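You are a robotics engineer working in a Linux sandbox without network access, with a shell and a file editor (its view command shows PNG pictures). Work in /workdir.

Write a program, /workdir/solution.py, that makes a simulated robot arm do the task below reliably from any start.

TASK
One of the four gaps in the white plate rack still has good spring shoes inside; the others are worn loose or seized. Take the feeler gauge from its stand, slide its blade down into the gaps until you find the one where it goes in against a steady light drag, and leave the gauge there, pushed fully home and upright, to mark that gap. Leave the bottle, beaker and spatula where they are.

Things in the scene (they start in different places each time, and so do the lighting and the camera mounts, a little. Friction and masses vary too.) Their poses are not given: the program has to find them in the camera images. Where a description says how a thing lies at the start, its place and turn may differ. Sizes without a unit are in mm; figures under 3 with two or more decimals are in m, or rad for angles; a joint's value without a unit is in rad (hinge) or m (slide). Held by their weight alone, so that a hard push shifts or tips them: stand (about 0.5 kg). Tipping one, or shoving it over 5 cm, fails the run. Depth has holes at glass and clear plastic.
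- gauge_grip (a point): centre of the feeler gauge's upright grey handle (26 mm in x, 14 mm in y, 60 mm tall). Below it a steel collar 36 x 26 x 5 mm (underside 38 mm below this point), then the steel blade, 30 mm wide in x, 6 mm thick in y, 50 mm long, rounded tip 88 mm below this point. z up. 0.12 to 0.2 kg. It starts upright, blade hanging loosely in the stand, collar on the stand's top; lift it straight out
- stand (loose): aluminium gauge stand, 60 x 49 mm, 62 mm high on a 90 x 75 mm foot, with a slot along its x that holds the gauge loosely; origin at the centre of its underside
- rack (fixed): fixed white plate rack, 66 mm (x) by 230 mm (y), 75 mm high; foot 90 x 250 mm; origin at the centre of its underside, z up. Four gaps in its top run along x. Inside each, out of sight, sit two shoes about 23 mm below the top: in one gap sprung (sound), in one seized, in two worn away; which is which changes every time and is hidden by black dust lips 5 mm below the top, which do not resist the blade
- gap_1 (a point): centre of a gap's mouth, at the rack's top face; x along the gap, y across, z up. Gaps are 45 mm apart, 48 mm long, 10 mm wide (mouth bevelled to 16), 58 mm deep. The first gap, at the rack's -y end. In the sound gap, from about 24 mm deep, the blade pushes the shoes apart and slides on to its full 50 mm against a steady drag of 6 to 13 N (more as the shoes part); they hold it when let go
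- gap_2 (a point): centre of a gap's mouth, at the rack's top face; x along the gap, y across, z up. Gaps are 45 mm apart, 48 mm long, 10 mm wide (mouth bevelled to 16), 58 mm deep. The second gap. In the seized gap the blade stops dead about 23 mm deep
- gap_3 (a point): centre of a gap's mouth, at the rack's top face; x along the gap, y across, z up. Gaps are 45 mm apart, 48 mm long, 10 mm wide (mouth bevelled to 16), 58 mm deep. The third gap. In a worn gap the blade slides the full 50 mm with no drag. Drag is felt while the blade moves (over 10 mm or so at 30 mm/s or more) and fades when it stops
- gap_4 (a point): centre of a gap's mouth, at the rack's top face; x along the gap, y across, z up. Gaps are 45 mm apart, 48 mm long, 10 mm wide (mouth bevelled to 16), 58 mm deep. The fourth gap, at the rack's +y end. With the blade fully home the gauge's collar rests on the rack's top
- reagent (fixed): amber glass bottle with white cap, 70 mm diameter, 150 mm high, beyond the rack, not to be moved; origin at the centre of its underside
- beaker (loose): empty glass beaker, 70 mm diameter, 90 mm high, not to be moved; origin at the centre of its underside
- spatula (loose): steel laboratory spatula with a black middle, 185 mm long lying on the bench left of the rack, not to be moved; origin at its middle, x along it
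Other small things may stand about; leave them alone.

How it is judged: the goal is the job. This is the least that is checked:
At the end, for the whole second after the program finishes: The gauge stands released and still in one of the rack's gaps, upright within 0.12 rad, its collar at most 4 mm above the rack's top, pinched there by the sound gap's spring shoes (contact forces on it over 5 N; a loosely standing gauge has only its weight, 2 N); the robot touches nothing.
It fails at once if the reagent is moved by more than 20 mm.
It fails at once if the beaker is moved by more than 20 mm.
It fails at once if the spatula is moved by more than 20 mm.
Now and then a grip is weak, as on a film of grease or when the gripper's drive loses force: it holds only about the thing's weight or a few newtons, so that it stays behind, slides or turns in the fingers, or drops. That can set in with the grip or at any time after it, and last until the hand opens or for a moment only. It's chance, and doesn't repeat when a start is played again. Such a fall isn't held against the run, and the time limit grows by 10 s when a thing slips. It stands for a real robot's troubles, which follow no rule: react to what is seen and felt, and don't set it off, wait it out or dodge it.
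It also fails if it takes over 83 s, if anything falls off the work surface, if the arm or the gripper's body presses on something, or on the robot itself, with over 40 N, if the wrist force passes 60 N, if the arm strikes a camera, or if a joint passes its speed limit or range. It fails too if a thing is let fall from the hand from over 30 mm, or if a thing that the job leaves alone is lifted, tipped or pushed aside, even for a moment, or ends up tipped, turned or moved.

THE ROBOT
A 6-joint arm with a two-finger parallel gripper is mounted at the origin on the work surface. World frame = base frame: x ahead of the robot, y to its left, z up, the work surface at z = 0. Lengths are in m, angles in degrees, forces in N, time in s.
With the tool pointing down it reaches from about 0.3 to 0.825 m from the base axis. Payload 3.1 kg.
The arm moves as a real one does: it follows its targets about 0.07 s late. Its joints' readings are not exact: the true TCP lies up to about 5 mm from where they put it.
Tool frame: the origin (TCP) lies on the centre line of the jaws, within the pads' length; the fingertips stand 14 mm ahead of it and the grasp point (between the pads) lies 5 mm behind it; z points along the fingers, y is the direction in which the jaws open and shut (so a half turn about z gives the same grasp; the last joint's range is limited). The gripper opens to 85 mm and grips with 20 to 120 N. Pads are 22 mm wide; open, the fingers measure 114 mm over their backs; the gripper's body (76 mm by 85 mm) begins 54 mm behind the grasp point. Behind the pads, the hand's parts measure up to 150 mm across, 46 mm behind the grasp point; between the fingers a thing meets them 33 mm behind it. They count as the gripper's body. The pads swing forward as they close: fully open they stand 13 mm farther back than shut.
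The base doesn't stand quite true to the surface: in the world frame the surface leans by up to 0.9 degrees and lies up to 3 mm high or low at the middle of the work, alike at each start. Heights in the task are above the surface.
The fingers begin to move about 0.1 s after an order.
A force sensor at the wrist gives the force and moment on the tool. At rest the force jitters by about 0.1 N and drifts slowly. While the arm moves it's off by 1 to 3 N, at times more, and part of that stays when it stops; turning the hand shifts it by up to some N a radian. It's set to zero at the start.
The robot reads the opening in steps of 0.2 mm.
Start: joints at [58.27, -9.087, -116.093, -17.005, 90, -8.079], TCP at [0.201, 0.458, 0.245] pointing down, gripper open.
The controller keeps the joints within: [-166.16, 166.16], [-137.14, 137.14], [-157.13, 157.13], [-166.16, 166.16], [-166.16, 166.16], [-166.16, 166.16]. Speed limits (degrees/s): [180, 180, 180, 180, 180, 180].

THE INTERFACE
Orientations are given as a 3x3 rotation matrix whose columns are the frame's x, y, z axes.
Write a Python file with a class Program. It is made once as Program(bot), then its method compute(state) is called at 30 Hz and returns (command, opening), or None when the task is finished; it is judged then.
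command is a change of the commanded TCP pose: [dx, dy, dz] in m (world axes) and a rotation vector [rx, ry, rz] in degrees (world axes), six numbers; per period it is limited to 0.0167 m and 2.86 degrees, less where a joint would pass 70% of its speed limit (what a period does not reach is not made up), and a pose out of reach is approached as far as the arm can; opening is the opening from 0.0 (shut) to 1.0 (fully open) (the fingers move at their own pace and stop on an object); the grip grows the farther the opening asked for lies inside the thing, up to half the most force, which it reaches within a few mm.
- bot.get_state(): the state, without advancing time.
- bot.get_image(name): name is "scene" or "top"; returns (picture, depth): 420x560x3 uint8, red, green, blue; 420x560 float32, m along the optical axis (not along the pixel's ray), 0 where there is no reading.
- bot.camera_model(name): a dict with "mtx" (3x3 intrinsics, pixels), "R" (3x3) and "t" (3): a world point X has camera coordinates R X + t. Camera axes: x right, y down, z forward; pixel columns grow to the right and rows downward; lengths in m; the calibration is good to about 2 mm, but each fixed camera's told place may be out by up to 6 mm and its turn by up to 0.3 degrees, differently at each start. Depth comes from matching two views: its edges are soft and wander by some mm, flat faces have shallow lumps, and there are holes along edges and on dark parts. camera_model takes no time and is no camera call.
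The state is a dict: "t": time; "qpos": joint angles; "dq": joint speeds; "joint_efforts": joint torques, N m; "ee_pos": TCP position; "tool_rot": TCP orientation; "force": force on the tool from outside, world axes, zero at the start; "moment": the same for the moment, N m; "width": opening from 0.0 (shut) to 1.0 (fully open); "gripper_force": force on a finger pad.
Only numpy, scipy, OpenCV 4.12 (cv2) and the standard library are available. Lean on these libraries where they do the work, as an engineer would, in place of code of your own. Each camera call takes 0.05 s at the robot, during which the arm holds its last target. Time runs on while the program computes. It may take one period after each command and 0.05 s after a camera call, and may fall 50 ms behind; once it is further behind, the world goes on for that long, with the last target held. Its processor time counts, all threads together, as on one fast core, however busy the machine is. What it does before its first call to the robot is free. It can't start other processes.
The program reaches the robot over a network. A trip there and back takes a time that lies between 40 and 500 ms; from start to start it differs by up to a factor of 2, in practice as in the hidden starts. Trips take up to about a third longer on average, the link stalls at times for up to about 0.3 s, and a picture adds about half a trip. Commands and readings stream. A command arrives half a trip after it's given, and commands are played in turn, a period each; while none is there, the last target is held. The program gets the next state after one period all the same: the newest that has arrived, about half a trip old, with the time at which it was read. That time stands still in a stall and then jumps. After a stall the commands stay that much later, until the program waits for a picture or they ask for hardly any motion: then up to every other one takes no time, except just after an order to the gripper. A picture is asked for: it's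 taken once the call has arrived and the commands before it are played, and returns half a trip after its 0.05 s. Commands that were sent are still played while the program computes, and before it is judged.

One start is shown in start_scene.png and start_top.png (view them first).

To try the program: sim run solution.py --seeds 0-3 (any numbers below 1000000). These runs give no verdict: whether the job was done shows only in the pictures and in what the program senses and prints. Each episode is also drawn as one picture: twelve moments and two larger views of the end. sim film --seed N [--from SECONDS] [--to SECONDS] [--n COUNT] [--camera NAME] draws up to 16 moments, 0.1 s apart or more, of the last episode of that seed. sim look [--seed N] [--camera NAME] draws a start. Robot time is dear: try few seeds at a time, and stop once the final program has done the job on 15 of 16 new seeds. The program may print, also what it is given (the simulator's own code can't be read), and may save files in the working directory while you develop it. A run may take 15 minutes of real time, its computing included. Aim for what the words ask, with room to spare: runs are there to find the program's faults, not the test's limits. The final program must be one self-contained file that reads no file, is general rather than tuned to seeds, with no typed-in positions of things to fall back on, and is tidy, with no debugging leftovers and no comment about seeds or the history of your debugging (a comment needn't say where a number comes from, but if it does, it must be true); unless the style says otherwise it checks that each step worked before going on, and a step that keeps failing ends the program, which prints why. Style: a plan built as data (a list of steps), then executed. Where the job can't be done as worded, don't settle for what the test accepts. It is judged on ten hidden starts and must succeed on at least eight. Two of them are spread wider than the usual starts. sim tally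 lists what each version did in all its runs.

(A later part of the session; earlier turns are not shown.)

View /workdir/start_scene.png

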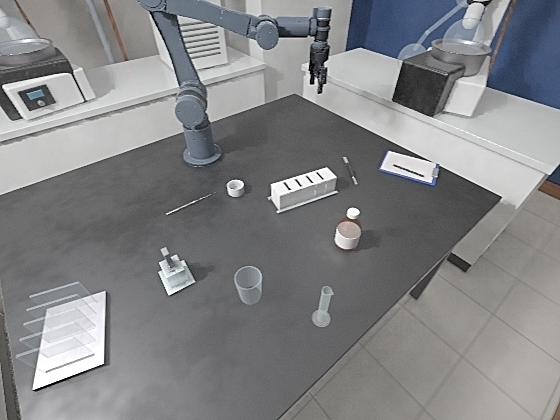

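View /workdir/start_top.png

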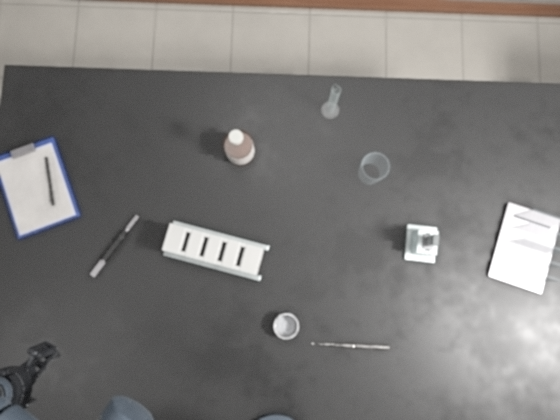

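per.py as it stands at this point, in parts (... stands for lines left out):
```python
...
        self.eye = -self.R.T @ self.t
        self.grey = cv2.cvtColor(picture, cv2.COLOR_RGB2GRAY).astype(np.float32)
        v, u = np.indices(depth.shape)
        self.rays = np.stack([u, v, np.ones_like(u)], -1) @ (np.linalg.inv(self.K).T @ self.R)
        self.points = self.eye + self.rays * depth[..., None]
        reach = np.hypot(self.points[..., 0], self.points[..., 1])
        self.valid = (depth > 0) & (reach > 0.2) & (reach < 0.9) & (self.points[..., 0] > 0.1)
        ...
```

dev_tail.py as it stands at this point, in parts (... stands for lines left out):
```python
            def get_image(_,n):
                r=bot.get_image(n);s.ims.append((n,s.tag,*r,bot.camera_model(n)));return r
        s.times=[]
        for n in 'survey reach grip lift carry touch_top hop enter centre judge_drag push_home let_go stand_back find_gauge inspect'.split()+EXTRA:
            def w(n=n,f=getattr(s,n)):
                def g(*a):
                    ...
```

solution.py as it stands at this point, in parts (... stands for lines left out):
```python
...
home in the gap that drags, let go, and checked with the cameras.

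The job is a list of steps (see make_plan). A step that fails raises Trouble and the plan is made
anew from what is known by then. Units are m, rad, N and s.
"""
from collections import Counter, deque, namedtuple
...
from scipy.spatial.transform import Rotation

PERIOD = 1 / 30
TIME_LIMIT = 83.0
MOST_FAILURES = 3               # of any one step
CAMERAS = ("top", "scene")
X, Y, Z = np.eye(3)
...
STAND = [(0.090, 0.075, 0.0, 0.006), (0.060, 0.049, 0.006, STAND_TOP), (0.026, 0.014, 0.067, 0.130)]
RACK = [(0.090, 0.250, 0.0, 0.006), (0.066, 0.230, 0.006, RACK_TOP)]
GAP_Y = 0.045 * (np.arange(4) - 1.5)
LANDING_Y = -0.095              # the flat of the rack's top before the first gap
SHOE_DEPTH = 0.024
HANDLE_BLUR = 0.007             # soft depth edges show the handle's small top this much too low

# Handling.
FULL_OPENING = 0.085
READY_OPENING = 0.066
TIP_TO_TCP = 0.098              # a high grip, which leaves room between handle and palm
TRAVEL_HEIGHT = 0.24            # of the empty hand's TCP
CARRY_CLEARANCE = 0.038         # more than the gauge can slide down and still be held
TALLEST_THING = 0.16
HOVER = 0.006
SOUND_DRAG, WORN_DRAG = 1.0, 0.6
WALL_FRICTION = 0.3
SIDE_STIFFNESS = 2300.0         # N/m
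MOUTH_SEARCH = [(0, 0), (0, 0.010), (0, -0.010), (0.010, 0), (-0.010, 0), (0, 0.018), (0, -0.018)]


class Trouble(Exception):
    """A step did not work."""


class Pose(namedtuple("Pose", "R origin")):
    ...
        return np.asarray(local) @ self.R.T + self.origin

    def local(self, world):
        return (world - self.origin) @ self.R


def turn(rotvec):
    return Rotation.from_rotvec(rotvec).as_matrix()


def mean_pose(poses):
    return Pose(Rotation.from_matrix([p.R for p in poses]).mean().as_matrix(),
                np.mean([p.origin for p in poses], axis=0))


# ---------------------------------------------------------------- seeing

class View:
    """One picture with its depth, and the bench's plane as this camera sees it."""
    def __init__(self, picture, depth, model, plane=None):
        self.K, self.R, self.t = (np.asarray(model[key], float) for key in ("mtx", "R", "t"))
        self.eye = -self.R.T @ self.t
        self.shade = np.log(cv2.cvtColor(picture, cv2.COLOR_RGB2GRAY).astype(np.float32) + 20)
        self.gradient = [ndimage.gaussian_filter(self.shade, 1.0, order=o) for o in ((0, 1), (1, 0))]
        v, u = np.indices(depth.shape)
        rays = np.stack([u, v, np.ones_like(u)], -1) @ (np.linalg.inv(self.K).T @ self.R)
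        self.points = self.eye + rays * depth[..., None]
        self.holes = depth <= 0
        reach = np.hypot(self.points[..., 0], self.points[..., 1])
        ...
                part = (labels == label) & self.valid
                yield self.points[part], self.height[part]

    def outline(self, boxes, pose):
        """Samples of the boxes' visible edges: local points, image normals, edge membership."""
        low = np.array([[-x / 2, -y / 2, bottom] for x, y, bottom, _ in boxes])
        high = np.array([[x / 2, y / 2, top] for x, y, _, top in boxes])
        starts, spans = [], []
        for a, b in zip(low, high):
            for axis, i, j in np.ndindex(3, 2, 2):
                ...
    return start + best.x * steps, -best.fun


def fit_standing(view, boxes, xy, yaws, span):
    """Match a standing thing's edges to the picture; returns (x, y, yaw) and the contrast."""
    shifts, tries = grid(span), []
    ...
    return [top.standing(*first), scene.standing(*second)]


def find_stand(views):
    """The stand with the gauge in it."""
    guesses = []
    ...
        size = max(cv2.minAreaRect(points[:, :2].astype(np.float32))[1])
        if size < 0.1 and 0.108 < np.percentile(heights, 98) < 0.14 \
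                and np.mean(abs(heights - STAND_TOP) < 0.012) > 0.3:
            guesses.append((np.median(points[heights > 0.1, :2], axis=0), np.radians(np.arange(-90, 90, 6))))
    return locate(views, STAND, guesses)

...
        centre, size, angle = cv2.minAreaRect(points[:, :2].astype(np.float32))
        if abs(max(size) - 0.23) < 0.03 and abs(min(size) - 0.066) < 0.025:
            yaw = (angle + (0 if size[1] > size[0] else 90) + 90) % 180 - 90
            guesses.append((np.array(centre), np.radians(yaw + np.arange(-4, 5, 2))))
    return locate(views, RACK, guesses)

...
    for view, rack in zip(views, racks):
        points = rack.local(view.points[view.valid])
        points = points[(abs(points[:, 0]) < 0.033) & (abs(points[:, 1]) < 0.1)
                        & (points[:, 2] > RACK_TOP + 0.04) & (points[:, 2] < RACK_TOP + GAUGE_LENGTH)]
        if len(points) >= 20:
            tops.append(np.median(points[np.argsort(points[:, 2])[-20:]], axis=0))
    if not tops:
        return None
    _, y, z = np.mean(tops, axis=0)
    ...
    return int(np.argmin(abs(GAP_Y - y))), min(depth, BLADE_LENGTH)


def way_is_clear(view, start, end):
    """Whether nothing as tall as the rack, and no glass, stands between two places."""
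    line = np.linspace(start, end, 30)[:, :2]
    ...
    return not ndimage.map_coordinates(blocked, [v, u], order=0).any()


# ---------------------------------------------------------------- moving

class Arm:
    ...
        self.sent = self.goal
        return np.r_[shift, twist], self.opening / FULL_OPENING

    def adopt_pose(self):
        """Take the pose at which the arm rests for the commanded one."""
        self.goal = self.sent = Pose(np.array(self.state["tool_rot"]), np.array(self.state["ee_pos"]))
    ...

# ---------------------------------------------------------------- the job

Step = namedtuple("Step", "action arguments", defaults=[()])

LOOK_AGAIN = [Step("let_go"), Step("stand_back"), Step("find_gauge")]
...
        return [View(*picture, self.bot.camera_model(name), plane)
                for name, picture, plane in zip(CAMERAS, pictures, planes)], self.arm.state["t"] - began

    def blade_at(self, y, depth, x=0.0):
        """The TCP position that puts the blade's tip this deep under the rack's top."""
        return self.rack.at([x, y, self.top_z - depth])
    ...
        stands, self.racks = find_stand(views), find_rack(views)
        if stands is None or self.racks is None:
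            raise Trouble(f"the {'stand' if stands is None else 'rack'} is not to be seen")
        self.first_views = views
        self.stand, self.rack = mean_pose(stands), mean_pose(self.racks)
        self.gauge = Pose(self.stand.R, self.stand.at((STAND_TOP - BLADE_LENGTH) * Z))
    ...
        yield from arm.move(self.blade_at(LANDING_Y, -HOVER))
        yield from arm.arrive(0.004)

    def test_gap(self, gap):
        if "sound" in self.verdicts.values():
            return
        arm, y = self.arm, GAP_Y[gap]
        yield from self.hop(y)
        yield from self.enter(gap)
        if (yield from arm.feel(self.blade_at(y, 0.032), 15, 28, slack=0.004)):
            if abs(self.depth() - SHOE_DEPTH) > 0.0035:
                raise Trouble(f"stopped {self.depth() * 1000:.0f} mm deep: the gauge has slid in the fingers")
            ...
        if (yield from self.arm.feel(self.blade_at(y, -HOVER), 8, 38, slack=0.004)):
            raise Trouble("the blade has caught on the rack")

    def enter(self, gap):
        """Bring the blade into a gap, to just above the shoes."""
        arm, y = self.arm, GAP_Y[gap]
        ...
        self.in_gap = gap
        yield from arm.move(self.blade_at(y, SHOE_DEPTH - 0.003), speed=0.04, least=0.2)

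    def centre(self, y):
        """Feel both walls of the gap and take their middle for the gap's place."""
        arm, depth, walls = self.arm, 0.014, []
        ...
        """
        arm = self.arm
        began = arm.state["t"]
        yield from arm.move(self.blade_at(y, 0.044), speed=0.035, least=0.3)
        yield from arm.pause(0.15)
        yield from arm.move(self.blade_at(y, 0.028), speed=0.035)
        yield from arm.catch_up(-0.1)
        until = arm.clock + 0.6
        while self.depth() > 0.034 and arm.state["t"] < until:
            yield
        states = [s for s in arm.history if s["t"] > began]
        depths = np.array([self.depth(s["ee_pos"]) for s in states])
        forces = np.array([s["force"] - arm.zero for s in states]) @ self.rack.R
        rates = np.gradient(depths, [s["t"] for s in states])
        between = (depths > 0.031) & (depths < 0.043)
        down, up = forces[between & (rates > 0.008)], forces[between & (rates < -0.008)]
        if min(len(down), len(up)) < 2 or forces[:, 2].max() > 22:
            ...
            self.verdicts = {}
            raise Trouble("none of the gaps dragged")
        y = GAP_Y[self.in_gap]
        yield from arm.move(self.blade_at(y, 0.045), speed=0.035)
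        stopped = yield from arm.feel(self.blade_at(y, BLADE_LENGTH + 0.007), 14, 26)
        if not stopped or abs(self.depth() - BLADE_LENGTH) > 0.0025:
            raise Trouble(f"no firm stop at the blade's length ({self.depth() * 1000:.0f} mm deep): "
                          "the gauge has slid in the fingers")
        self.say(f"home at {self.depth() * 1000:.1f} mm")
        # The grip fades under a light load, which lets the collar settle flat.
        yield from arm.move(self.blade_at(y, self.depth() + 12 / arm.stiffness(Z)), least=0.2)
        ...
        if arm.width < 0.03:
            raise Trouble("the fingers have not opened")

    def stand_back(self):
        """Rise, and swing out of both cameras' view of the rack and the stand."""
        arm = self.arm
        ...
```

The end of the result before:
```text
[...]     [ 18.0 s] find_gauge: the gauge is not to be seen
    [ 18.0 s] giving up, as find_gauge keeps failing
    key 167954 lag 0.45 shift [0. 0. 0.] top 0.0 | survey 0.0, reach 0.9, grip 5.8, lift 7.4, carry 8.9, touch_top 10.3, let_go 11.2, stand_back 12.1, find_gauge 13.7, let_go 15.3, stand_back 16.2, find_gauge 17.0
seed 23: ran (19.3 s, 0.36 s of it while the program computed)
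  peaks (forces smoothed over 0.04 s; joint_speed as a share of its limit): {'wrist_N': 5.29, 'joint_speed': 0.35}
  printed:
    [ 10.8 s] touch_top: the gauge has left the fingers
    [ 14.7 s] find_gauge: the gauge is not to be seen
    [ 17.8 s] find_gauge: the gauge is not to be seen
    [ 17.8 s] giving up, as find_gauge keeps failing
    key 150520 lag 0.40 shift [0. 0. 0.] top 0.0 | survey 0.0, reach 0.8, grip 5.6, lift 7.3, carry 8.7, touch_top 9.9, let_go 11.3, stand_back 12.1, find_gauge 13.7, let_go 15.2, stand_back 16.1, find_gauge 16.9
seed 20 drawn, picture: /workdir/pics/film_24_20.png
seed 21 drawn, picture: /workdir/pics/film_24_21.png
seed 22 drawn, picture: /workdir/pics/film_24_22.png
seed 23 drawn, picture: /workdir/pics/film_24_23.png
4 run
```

```bash
cd /workdir; cat > t6.py <<'E'
import pickle,sys,time
from solution import *
cols=[]
for k in sys.argv[1:]:
    log,ims=pickle.load(open(f'data/run_{k}.pkl','rb'))
    V0=[View(*i[2:]) for i in ims[:2]];racks=find_rack(V0);st=find_stand(V0)
    V=[View(*i[2:],v.plane) for i,v in zip(ims[2:4],V0)]
    c=(racks[0].at([0,-.1,0])+st[0].origin)/2;col=[]
    for v,v0,i in zip(V,V0,ims[2:4]):
        u,vv=v.project(c).astype(int);sl=np.s_[vv-50:vv+50,u-75:u+75]
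        col.append(cv2.resize(i[2][sl][...,::-1],None,fx=3,fy=3,interpolation=cv2.INTER_CUBIC))
        cc=cv2.applyColorMap(np.clip((v.height-v0.height+.01)/.04*255,0,255).astype('u1'),cv2.COLORMAP_TURBO);cc[v.holes|v0.holes]=0
        col.append(cv2.resize(cc[sl],None,fx=3,fy=3,interpolation=0))
    cols.append(np.vstack(col))
cv2.imwrite('pics/z.png',np.hstack(cols))
E
python3 t6.py 216365 30123 167954 150520
```

View /workdir/pics/z.png

View /workdir/pics/film_20_12.png

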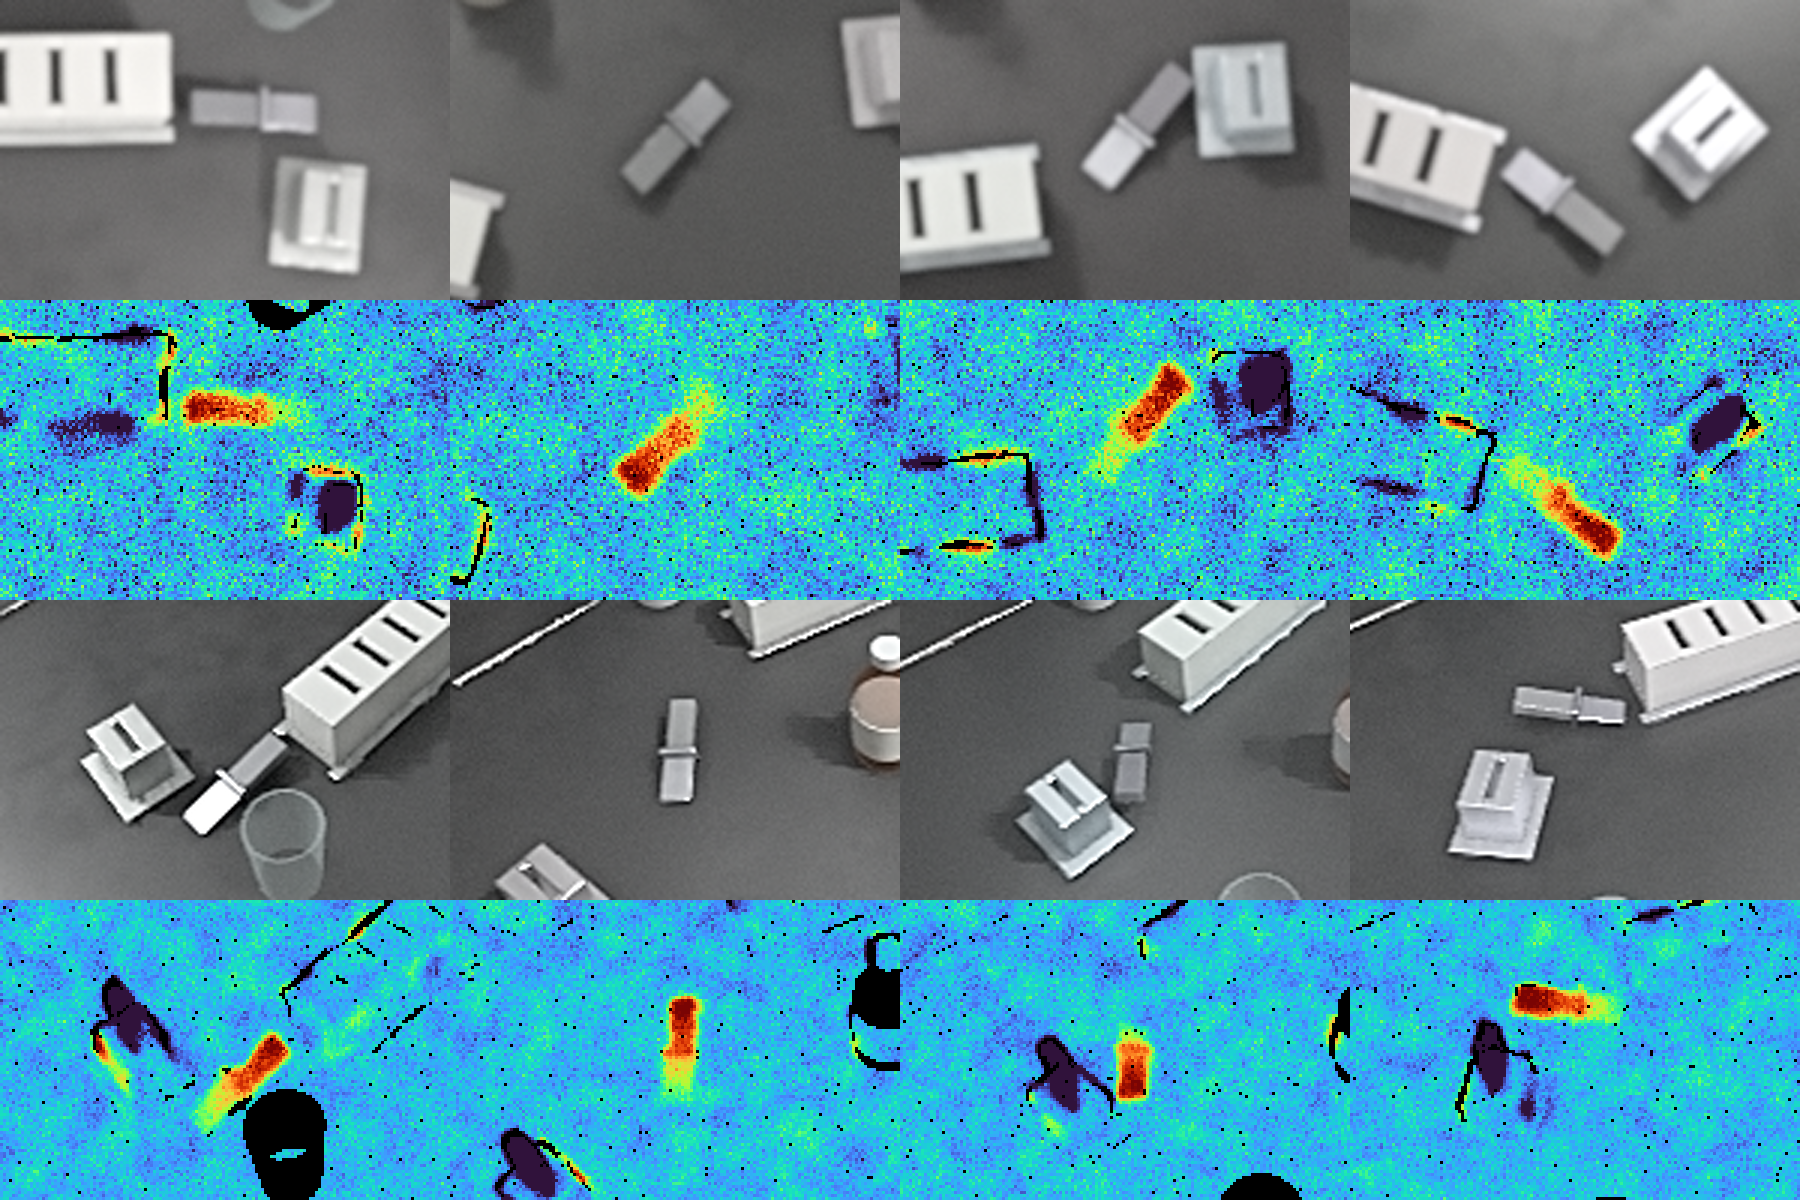

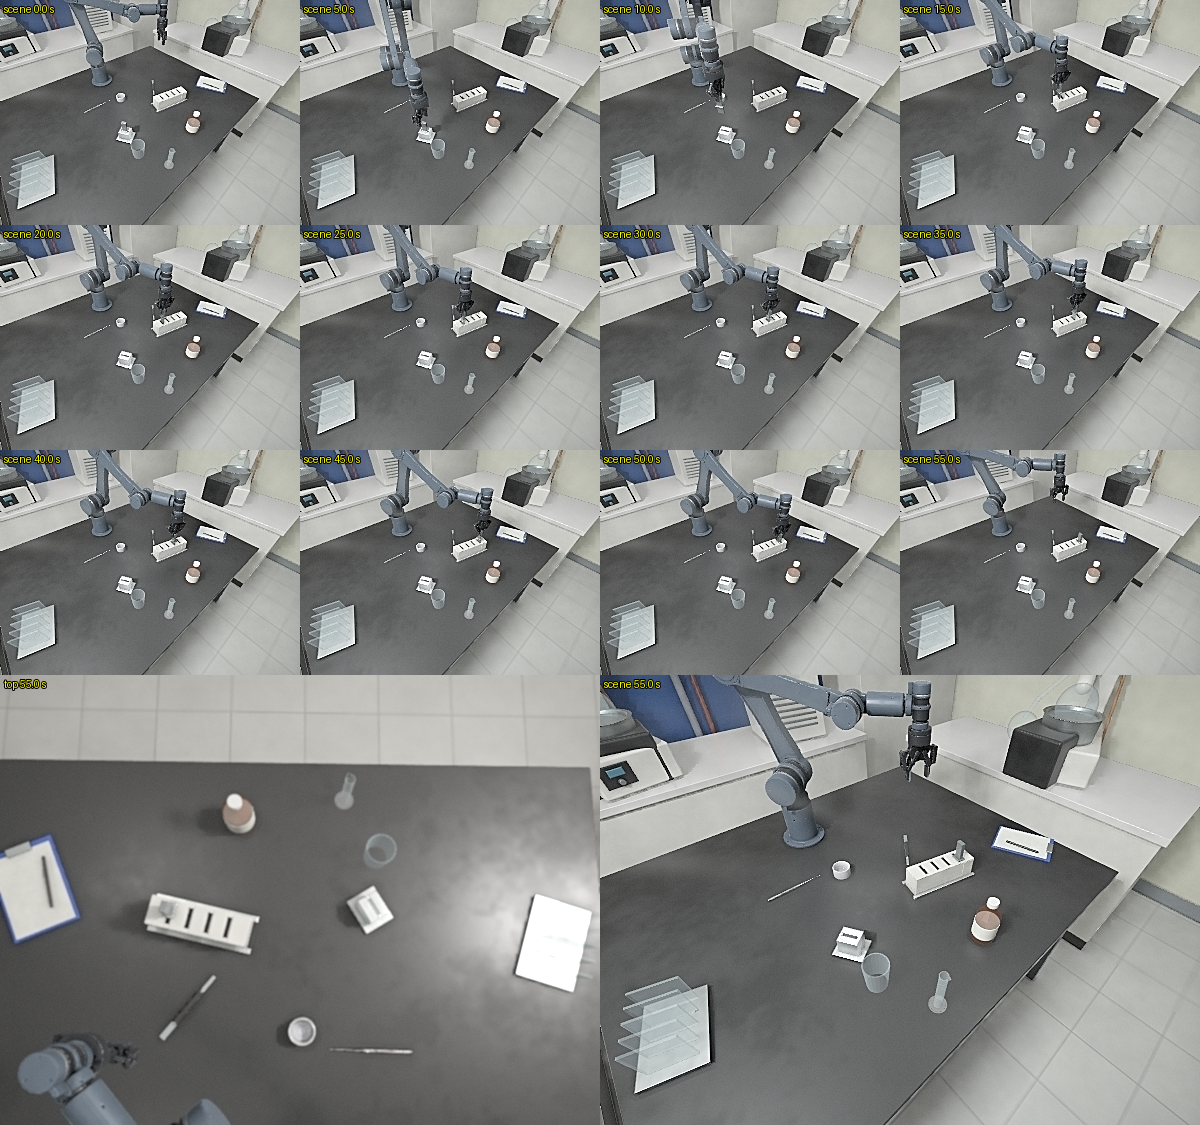

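```bash
cd /workdir; cp solution.py sol_v1.txt; python3 - <<'E'
s=open('solution.py').read()
def rep(a,b,n=1):
    global s
    assert s.count(a)>=1,a
    s=s.replace(a,b)
def between(a,b,new):
    global s
    i=s.index(a);j=s.index(b,i) if b else len(s)
    s=s[:i]+new+s[j:]

rep('''anew from what is known by then. Units are m, rad, N and s.''','''anew from what is known by then: a gauge that has slid is let go in a gap and gripped again, and
one that has fallen is first stood up in a gap. Units are m, rad, N and s.''')
rep('''TIME_LIMIT = 83.0
''','''LATE = 74.0                     # after this there is no time for the last look
OUT_OF_TIME = 92.0
''')
rep('''LANDING_Y = -0.095              # the flat of the rack's top before the first gap
''','''LANDING_Y = GAP_Y - [0.0275, 0.0225, 0.0225, 0.0225]    # the flat top before each gap
''')
rep('TIP_TO_TCP = 0.098 ','TIP_TO_TCP = 0.100 ')
rep('''TRAVEL_HEIGHT = 0.24 ''','''FIRM_GRIP = 45.0
TRAVEL_HEIGHT = 0.24 ''')
rep('''SIDE_STIFFNESS =''','''STROKE = (0.031, 0.043)         # depths between which the drag is measured
SIDE_STIFFNESS =''')
rep('''

class Trouble''','''
# The hand, opened for a lying gauge, as boxes in the tool frame; then the wrist.
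HAND = [(0.024, 0.082, -0.030, 0.014), (0.042, 0.135, -0.110, -0.030), (0.076, 0.085, -0.160, -0.059),
        (0.100, 0.100, -0.330, -0.160)]


class Trouble''')
rep('''        return (world - self.origin) @ self.R

''','''        return (world - self.origin) @ self.R

    def then(self, inner):
        """The world pose of a pose given in this frame."""
        return Pose(self.R @ inner.R, self.at(inner.origin))


# How to hold the gauge: its pose, the tool's orientation in its frame, and the TCP's place on its axis.
Grasp = namedtuple("Grasp", "gauge hand along", defaults=[POINTING_DOWN, TIP_TO_TCP])
UPRIGHT = Pose(np.eye(3), np.zeros(3))

''')
rep('''# ---------------------------------------------------------------- seeing
''','''def corners(boxes):
    return (np.array([[-x / 2, -y / 2, bottom] for x, y, bottom, _ in boxes]),
            np.array([[x / 2, y / 2, top] for x, y, _, top in boxes]))


# ---------------------------------------------------------------- seeing
''')
rep('''        low = np.array([[-x / 2, -y / 2, bottom] for x, y, bottom, _ in boxes])
        high = np.array([[x / 2, y / 2, top] for x, y, _, top in boxes])
''','''        low, high = corners(boxes)
''')
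rep('''        self.shade = np.log(''','''        shade = np.log(''')
rep('gaussian_filter(self.shade','gaussian_filter(shade')
rep('''        rays = np.stack([u, v, np.ones_like(u)], -1) @ (np.linalg.inv(self.K).T @ self.R)
        self.points = self.eye + rays * depth''','''        self.rays = np.stack([u, v, np.ones_like(u)], -1) @ (np.linalg.inv(self.K).T @ self.R)
        self.points = self.eye + self.rays * depth''')
rep('''    def outline(self''','''    def obstacles(self):
        """Points of the things that stand on the bench; glass is known only by its holes in the depth."""
        solid = self.valid & (self.height > 0.035) & (self.height < TALLEST_THING + 0.02)
        glass = self.rays[ndimage.binary_opening(self.holes, np.ones((5, 5)))][::2]
        return np.vstack([self.points[solid] * [1, 1, share] for share in (1.0, 0.7, 0.4)]
                         + [self.eye + glass * (z - self.eye[2]) / glass[:, 2:] for z in (0.03, 0.06, 0.10)])

    def outline(self''')
between('def fit_standing','def find_stand','''def fit_edges(view, boxes, xy, yaws, rest, span):
    """Match the edges of a thing that rests on the bench; returns the contrast and (x, y, yaw)."""
    def pose_at(place):
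        return view.standing(*place).then(rest)

    shifts, tries = grid(span), []
    for yaw in yaws:
        pose = pose_at([*xy, yaw])
        scores = view.contrast(view.outline(boxes, pose), pose, shifts)
        tries.append((scores.max(), *(xy + shifts[scores.argmax(), :2]), yaw))
    start, steps = np.array(max(tries)[1:]), np.array([0.002, 0.002, 0.03])
    outline = view.outline(boxes, pose_at(start))
    best = optimize.minimize(lambda q: -view.contrast(outline, pose_at(start + q * steps))[0], np.zeros(3),
                             method="Nelder-Mead", options=dict(initial_simplex=np.eye(4, 3, -1), xatol=0.05))
    return -best.fun, start + best.x * steps


def locate(views, boxes, guesses):
    """A thing's pose in each view, from the best of the guesses (xy, yaws, way of resting), or None."""
    top, scene = views
    fits = [(*fit_edges(top, boxes, *guess, 0.014), guess[2]) for guess in guesses]
    if not fits:
        return None
    _, first, rest = max(fits, key=lambda fit: fit[0])
    _, second = fit_edges(scene, boxes, first[:2], [first[2]], rest, 0.022)
    if abs(second[2] - first[2]) > np.radians(3):
        second = first
    return [top.standing(*first).then(rest), scene.standing(*second).then(rest)]


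''')
between('def climb','def fit_edges','')
rep('''            guesses.append((np.median(points[heights > 0.1, :2], axis=0), np.radians(np.arange(-90, 90, 6))))''',
'''            handle = np.median(points[heights > 0.1, :2], axis=0)
            guesses.append((handle, np.radians(np.arange(-90, 90, 6)), UPRIGHT))''')
rep('np.arange(-4, 5, 2))))','np.arange(-4, 5, 2)), UPRIGHT))')
rep('''        if len(points) >= 20:
            tops.append(np.median(points[np.argsort(points[:, 2])[-20:]], axis=0))
''','''        if len(points) >= 20:
            tops.append(np.median(points[np.argsort(points[:, 2])[-20:]], axis=0))
''')
rep('points[:, 2] > RACK_TOP + 0.04)','points[:, 2] > RACK_TOP + 0.042)')
between('def way_is_clear','# ------------------------------------------------------------'+'---- moving','''def find_fallen_gauge(views, first_top):
    """The gauge lying on its tip and collar, flat or on edge, where at first there was nothing."""
    top = views[0]
    risen = np.where(top.valid & first_top.valid, top.height - first_top.height, 0)
    risen = ndimage.binary_opening(cv2.medianBlur(risen.astype(np.float32), 5) > 0.011, np.ones((5, 5)))
    guesses = []
    for points, heights in top.blobs(risen & (top.height < RACK_TOP + 0.045), 120):
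        centre = points[:, :2].mean(axis=0)
        axis = np.linalg.svd(points[:, :2] - centre, full_matrices=False)[2][0]
        along = (points[:, :2] - centre) @ axis
        if not 0.045 < np.ptp(along) < 0.14:
            continue
        if np.polyfit(along, heights, 1)[0] < 0:    # the handle is the higher end
            axis, along = -axis, -along
        yaws = np.arctan2(axis[1], axis[0]) + np.radians(np.arange(-12, 13, 4))
        floor = RACK_TOP if np.median(heights) > RACK_TOP else 0.0
        for roll, tip, collar in ((np.pi / 2, 0.003, 0.013), (0.0, 0.015, 0.018)):
            R = turn((np.pi / 2 - np.arctan2(collar - tip, BLADE_LENGTH)) * Y) @ turn(roll * Z)
            rest = Pose(R, np.array([-GAUGE_LENGTH / 2, 0, floor + tip]))
            guesses.append((centre + (along.max() - GAUGE_LENGTH / 2) * axis, yaws, rest))
    return locate(views, GAUGE, guesses)


def clearance(boxes, pose, obstacles):
    """The least distance from the boxes to any of the obstacles' points; negative inside."""
    low, high = corners(boxes)
    points = pose.local(obstacles)
    return np.maximum(low[:, None] - points, points - high[:, None]).max(-1).min(initial=1.0)


def way_is_clear(obstacles, start, end):
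    """Whether the gauge can pass from start to end just above the rack's height."""
    tall = obstacles[obstacles[:, 2] > RACK_TOP + 0.02, :2]
    tall = tall[np.linalg.norm(tall - start[:2], axis=1) > 0.03]    # not the gauge itself
    line = np.linspace(start[:2], end[:2], 40)
    return np.linalg.norm(tall[:, None] - line, axis=-1).min(initial=1.0) > 0.04


def grasp_lying(gauge, obstacles):
    """A grasp with the hand leaning towards the handle's end, so that it can turn the gauge upright."""
    axis = gauge.R[:, 2]
    heading = np.arctan2(axis[1], axis[0])
    bearing = np.arctan2(gauge.origin[1], gauge.origin[0])
    half_turn = np.pi * (np.cos(heading - bearing) < 0)     # keeps the last joint near its middle
    options = []
    for lean in np.radians([34, 24, 14]):
        R = turn(heading * Z) @ turn(lean * Y) @ turn(half_turn * Z) @ POINTING_DOWN
        for along in (0.100, 0.088, 0.076):
            tool = Pose(R, gauge.at(along * Z))
            if np.hypot(*tool.at(-0.28 * Z)[:2]) < 0.82:    # the wrist's reach
                room = clearance(HAND, tool, obstacles)
                options.append((min(room, 0.012), lean, along, Grasp(gauge, gauge.R.T @ R, along)))
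    best = max(options, key=lambda option: option[:3], default=None)
    if best is None or best[0] < 0:
        raise Trouble("there is no room for the hand where the gauge lies")
    return best[-1]


''')
between('    def adopt_pose','    @property','')
between('Step = namedtuple','    def say','''Step = namedtuple("Step", "action arguments optional", defaults=[(), False])

LOOK_AGAIN = [Step("let_go"), Step("rise"), Step("stand_back"), Step("find_gauge")]
PICK_UP = [Step("reach"), Step("grip")]
GO_TO_RACK = [Step("lift"), Step("carry"), Step("touch_top")]
FINISH = [Step("push_home"), Step("let_go"), Step("rise"), Step("stand_back", optional=True),
          Step("inspect", optional=True), Step("finish")]


class Program:
    def __init__(self, bot):
        self.bot = bot
        self.arm = Arm(bot.get_state())
        self.first_views = None
        self.racks = None       # the rack as each camera sees it
        self.rack = None        # and where the arm finds it
        self.obstacles = None
        self.grasp = None       # None while the gauge has to be looked for
        self.holding = False
        self.in_gap = None      # the gap that the held blade is in
        self.top_z = None       # TCP height in the rack's frame with the tip on the rack's top
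        self.centred = False    # whether a gap's walls have been felt
        self.verdicts = {}
        self.finished = False
        self.run = self.execute()

    def compute(self, state):
        self.arm.update(state)
        try:
            next(self.run)
        except StopIteration:
            return None
        return self.arm.command()

    # The plan.

    def make_plan(self):
        """The steps to take next, as far as they can be foreseen."""
        if self.rack is None:
            return [Step("survey")]
        if self.grasp is None:
            return LOOK_AGAIN
        fetch = ([] if self.holding else PICK_UP) + GO_TO_RACK
        if self.askew():
            return fetch + [Step("park")]
        return fetch + [Step("test_gap", (gap,)) for gap in self.untested()] + FINISH

    def execute(self):
        failures = Counter()
        while not self.finished:
            for step in self.make_plan():
                if self.arm.clock > OUT_OF_TIME:
                    self.say("giving up: out of time")
                    return
                try:
                    yield from self.perform(step)
                except Trouble as trouble:
                    self.say(f"{step.action}: {trouble}")
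                    failures[step] += 1
                    yield from self.ease_off()
                    if failures[step] >= MOST_FAILURES:
                        self.say(f"giving up, as {step.action} keeps failing")
                        return
                    self.verdicts = {gap: kind for gap, kind in self.verdicts.items() if kind != "sound"}
                    if not self.holding or self.in_gap is not None:
                        self.grasp = None
                    break

    def perform(self, step):
        if step.optional and self.arm.clock > LATE:
            self.say(f"no time to {step.action}")
            return
        for _ in getattr(self, step.action)(*step.arguments):
            yield
            if self.holding and self.arm.width < 0.007:
                self.holding = False
                raise Trouble("the gauge has left the fingers")

''')
rep('''    def blade_at(self''','''    def untested(self):
        return [gap for gap in range(len(GAP_Y)) if gap not in self.verdicts]

    def landing(self):
        return LANDING_Y[self.untested()[0]]

    def askew(self):
        """Whether the grasp is one of a lying gauge."""
        return self.grasp.gauge.R[2, 2] < 0.7

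    def grasp_in_stand(self, stands):
        return Grasp(mean_pose(stands).then(Pose(np.eye(3), (STAND_TOP - BLADE_LENGTH) * Z)))

    def blade_at(self''')
between("        self.first_views = views","    def test_gap",'''        self.first_views, self.obstacles = views, views[0].obstacles()
        self.rack = mean_pose(self.racks)
        self.grasp = self.grasp_in_stand(stands)

    def reach(self):
        arm, (gauge, hand, along) = self.arm, self.grasp
        tool = gauge.then(Pose(hand, along * Z))
        arm.opening = 0.050 if self.askew() else READY_OPENING
        height = max(TRAVEL_HEIGHT - 0.04, tool.origin[2] + 0.06)
        yield from arm.move(np.r_[tool.origin[:2], height], tool.R, speed=0.28)
        yield from arm.move(tool.origin + 0.042 * Z, speed=0.12)
        yield from arm.arrive(0.005)
        arm.tare()
        if self.askew():
            met = yield from arm.feel(tool.origin, 6, 32)
            if met and arm.position[2] - tool.origin[2] < 0.008:    # the fingertips are on the bench
                yield from arm.move(arm.position + 0.003 * Z)
                yield from arm.catch_up()
        else:
            yield from arm.move(tool.origin, speed=0.06)
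            yield from arm.arrive()
        if np.linalg.norm(arm.force()) > 6:
            raise Trouble("the fingers have met something")

    def grip(self):
        arm = self.arm
        handle = abs(self.grasp.hand[:2, 1]) @ GAUGE[0][:2]     # its width between the jaws
        for _ in range(MOST_FAILURES):
            yield from arm.fingers(handle + 0.016, 0.3)
            yield from arm.fingers(handle - 0.004, 0.6)
            yield from arm.fingers(0.0, 0.1)
            yield from arm.catch_up(0.15)
            if abs(arm.width - handle) > 0.004:
                raise Trouble(f"the fingers closed to {arm.width * 1000:.0f} mm, not on the handle")
            if arm.state["gripper_force"] > FIRM_GRIP:
                self.holding = True
                return
            self.say(f"the pads press with only {arm.state['gripper_force']:.0f} N: gripping again")
            yield from arm.fingers(handle + 0.016, 0.2)
            yield from arm.pause(0.3)
        raise Trouble("the grip stays weak")

    def lift(self):
        arm = self.arm
        over_rack = np.all(abs(self.rack.local(arm.position)[:2]) < [0.033, 0.115])
        clear = not self.askew() and (
            over_rack or way_is_clear(self.obstacles, arm.position, self.rack.at(self.landing() * Y)))
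        height = (RACK_TOP + CARRY_CLEARANCE if clear else TALLEST_THING + 0.01) + self.grasp.along
        rise = max(height - self.rack.local(arm.goal.origin)[2], 0.0)
        yield from arm.move(arm.goal.origin + rise * self.rack.R[:, 2], speed=0.09 + rise / 4)
        yield from arm.arrive(0.008)
        self.in_gap = None

    def carry(self):
        """Bring the gauge over the rack, upright, with its blade along the gaps."""
        arm = self.arm
        height = self.rack.local(arm.goal.origin)[2]
        turns = [self.rack.R @ turn(half * Z) @ self.grasp.hand for half in (0, np.pi)]
        R = max(turns, key=lambda R: R[:, 1] @ arm.goal.R[:, 1]) if self.askew() else turns[0]
        yield from arm.move(self.rack.at([0, self.landing(), height]), R, least=0.9)
        low = RACK_TOP + CARRY_CLEARANCE + self.grasp.along
        if height > low + 0.005:
            yield from arm.move(self.rack.at([0, self.landing(), low]), speed=0.1)
        yield from arm.arrive(0.005)

    def touch_top(self):
        """Learn the height of the blade's tip from the rack's top."""
        arm, y = self.arm, self.landing()
        self.top_z = RACK_TOP + self.grasp.along
        arm.tare()
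        touched = (yield from arm.feel(self.blade_at(y, -0.006), 6, 36, slack=np.inf)) \\
            or (yield from arm.feel(self.blade_at(y, 0.034), 6, 24))
        if not touched:
            raise Trouble("the blade has not met the rack's top")
        yield from arm.pause(0.2)
        self.top_z -= self.depth()
        yield from arm.move(self.blade_at(y, -HOVER))
        yield from arm.arrive(0.004)

    def park(self):
        """Stand a gauge that is held askew in a gap, to be gripped anew from above."""
        gap = self.untested()[0]
        yield from self.hop(GAP_Y[gap])
        x, y = yield from self.find_mouth(gap)
        yield from self.arm.feel(self.blade_at(GAP_Y[gap] + y, SHOE_DEPTH + 0.002, x), 8, 24)
        if self.depth() < 0.016:
            raise Trouble(f"the blade sticks in gap {gap + 1}")
        yield from self.ease_off()
        self.holding, self.grasp = False, None

''')
rep('self.blade_at(y, 0.032), 15, 28','self.blade_at(y, STROKE[0]), 15, 28')
between('    def enter(self','    def centre','''    def find_mouth(self, gap):
        """Dip the blade into a gap; returns how far the gap lies from where it was expected."""
        arm, y = self.arm, GAP_Y[gap]
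        search = deque(MOUTH_SEARCH)
        place = np.array(search.popleft(), float)
        for _ in range(len(MOUTH_SEARCH) + 3):
            arm.tare()
            if not (yield from arm.feel(self.blade_at(y + place[1], 0.010, place[0]), 3, 28, slack=0.005)):
                return place
            yield from arm.pause(0.25)
            _, side, up = self.rack_force()
            if abs(side) > max(0.5 * up, 1.5):      # on the bevel, which pushes towards the gap
                place[1] += 0.004 * np.sign(side)
            elif search:
                place = np.array(search.popleft(), float)
            else:
                break
            yield from arm.move(arm.goal.origin + (self.depth(arm.goal.origin) + HOVER) * self.rack.R[:, 2])
            yield from arm.move(self.blade_at(y + place[1], -HOVER, place[0]))
            yield from arm.catch_up()
        raise Trouble(f"the mouth of gap {gap + 1} is not to be found")

    def enter(self, gap):
        """Bring the blade into the middle of a gap, to just above the shoes."""
        place = yield from self.find_mouth(gap)
        self.shift_rack(*place)
        if not self.centred or place.any():
            yield from self.centre(GAP_Y[gap])
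        self.in_gap = gap
        yield from self.arm.move(self.blade_at(GAP_Y[gap], SHOE_DEPTH - 0.003), speed=0.04, least=0.2)

''')
rep('self.blade_at(y, 0.044), speed=0.035','self.blade_at(y, STROKE[1]), speed=0.035')
rep('self.blade_at(y, 0.028), speed=0.035','self.blade_at(y, STROKE[0] - 0.003), speed=0.035')
rep('while self.depth() > 0.034 and','while self.depth() > STROKE[0] + 0.002 and')
rep('(depths > 0.031) & (depths < 0.043)','(depths > STROKE[0] - 0.001) & (depths < STROKE[1] - 0.001)')
rep('self.blade_at(y, 0.045), speed=0.035','self.blade_at(y, STROKE[1]), speed=0.035')
rep('''        self.say(f"home at {self.depth() * 1000:.1f} mm")''','''        self.say(f"home, {self.depth() * 1000:.1f} mm deep")''')
between('    def stand_back',None,'''    def rise(self):
        arm = self.arm
        yield from arm.move(np.r_[arm.goal.origin[:2], max(TRAVEL_HEIGHT, arm.goal.origin[2])], speed=0.14)

    def stand_back(self):
        """Swing out of both cameras' view of the rack and the stand."""
        far_end = self.rack.at(GAP_Y[-1] * Y)
        bearing = np.arctan2(far_end[1], far_end[0]) + 0.4
        yield from self.arm.move(turn(bearing * Z) @ [0.45, 0, TRAVEL_HEIGHT], self.rack.R @ POINTING_DOWN, speed=0.28)

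    def find_gauge(self):
        views, _ = self.look()
        yield
        if found := find_gauge_in_rack(views, self.racks):
            gap, depth = found
            self.say(f"the gauge stands in gap {gap + 1}, {depth * 1000:.0f} mm deep")
            self.grasp = Grasp(Pose(self.rack.R, self.rack.at([0, GAP_Y[gap], RACK_TOP - depth])))
        elif stands := find_stand(views):
            self.say("the gauge is in its stand")
            self.grasp = self.grasp_in_stand(stands)
        elif fallen := find_fallen_gauge(views, self.first_views[0]):
            self.say("the gauge has fallen over")
            gauge, obstacles = mean_pose(fallen), views[0].obstacles()
            own = np.linalg.norm(gauge.local(obstacles)[:, :2], axis=1) < 0.022
            own &= abs(gauge.local(obstacles)[:, 2] - GAUGE_LENGTH / 2) < GAUGE_LENGTH / 2 + 0.005
            self.grasp = grasp_lying(gauge, obstacles[~own])
        else:
            raise Trouble("the gauge is not to be seen")

    def inspect(self):
        """A coarse check that the gauge has stayed where it was pushed."""
        views, _ = self.look()
        yield
        found = find_gauge_in_rack(views, self.racks)
        if found is None or self.verdicts.get(found[0]) != "sound":
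            raise Trouble("the gauge is not in the sound gap")
        if found[1] < BLADE_LENGTH - 0.009:
            raise Trouble(f"the gauge stands only {found[1] * 1000:.0f} mm deep")

    def finish(self):
        gap = next(gap for gap, kind in self.verdicts.items() if kind == "sound")
        self.say(f"done: the gauge marks gap {gap + 1}")
        self.finished = True
        yield
''')
open('solution.py','w').write(s)
E
sed -i "s/ find_gauge inspect'/ find_gauge inspect park'/" dev_tail.py
cat > t7.py <<'E'
import pickle,sys,time
from solution import *
np.set_printoptions(precision=1,suppress=True,linewidth=200)
cols=[]
for k in sys.argv[1:]:
    log,ims=pickle.load(open(f'data/run_{k}.pkl','rb'))
    V0=[View(*i[2:]) for i in ims[:2]];racks=find_rack(V0);st=find_stand(V0)
    print('clear',way_is_clear(V0[0].obstacles(),st[0].origin,racks[0].at(LANDING_Y[0]*Y)))
    V=[View(*i[2:],v.plane) for i,v in zip(ims[2:4],V0)]
    t=time.time();print(find_gauge_in_rack(V,racks),find_stand(V) is None);f=find_fallen_gauge(V,V0[0])
    if not f: print(k,None);continue
    g=mean_pose(f);print(k,(f[0].origin-f[1].origin)*1e3,(racks[0].origin-racks[1].origin)*1e3,g.origin*1e3,g.R[2])
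    try:
        G=grasp_lying(g,V[0].obstacles());R=g.R@G.hand;print(np.degrees(np.arccos(-R[2,2])),G.along,clearance(HAND,Pose(R,g.at(G.along*Z)),V[0].obstacles()),time.time()-t)
    except Trouble as e: print(e)
    col=[]
    for v,w,i in zip(V,f,ims[2:4]):
        u,vv=v.project(w.at(.06*Z)).astype(int)
        im=cv2.resize(i[2][vv-35:vv+35,u-35:u+35,::-1],None,fx=5,fy=5,interpolation=cv2.INTER_CUBIC)
        for q in v.project(w.at(v.outline(GAUGE,w)[0])): cv2.circle(im,tuple(((q-[u-35,vv-35]+.5)*5).astype(int)),1,(0,0,255),-1)
        col+=[im]
    cols.append(np.vstack(col))
cv2.imwrite('pics/z.png',np.hstack(cols))
E
python3 t7.py 216365 30123 167954 150520 99537 66143
```

View /workdir/pics/z.png

```text
clear True
None True
216365 [-4.7 -1.9  5. ] [-3.7 -0.3  4.2] [ 624.8 -251.5   11.2] [-0.   1.   0.2]
14.000000000000185 0.088 0.0014831625145921984 0.2025754451751709
clear True
None True
30123 [ 7.4  5.1 -1. ] [ 7.   5.7 -0.8] [ 556.8 -203.5    9.9] [0.  1.  0.2]
13.999999999999973 0.076 0.003709562413791938 0.21435904502868652
clear True
None True
167954 [-0.1 -2.6  1.5] [ 1.7 -2.1  1.4] [ 498.2 -106.1    5.9] [-0.   1.   0.2]
there is no room for the hand where the gauge lies
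clear True
None True
150520 [ 1.6 -5.  -2. ] [ 2.8 -4.2 -2.1] [544.  -98.3   5.6] [0.  1.  0.2]
13.999999999999844 0.076 0.0037270824915550255 0.20683646202087402
clear True
(3, 0.05) True
99537 [ 20.8 -16.9  -5.3] [-2.3 13.5 -5.9] [634.9 275.4  84.2] [-1.   0.   0.1]
there is no room for the hand where the gauge lies
clear True
(0, 0.05) True
66143 None
```

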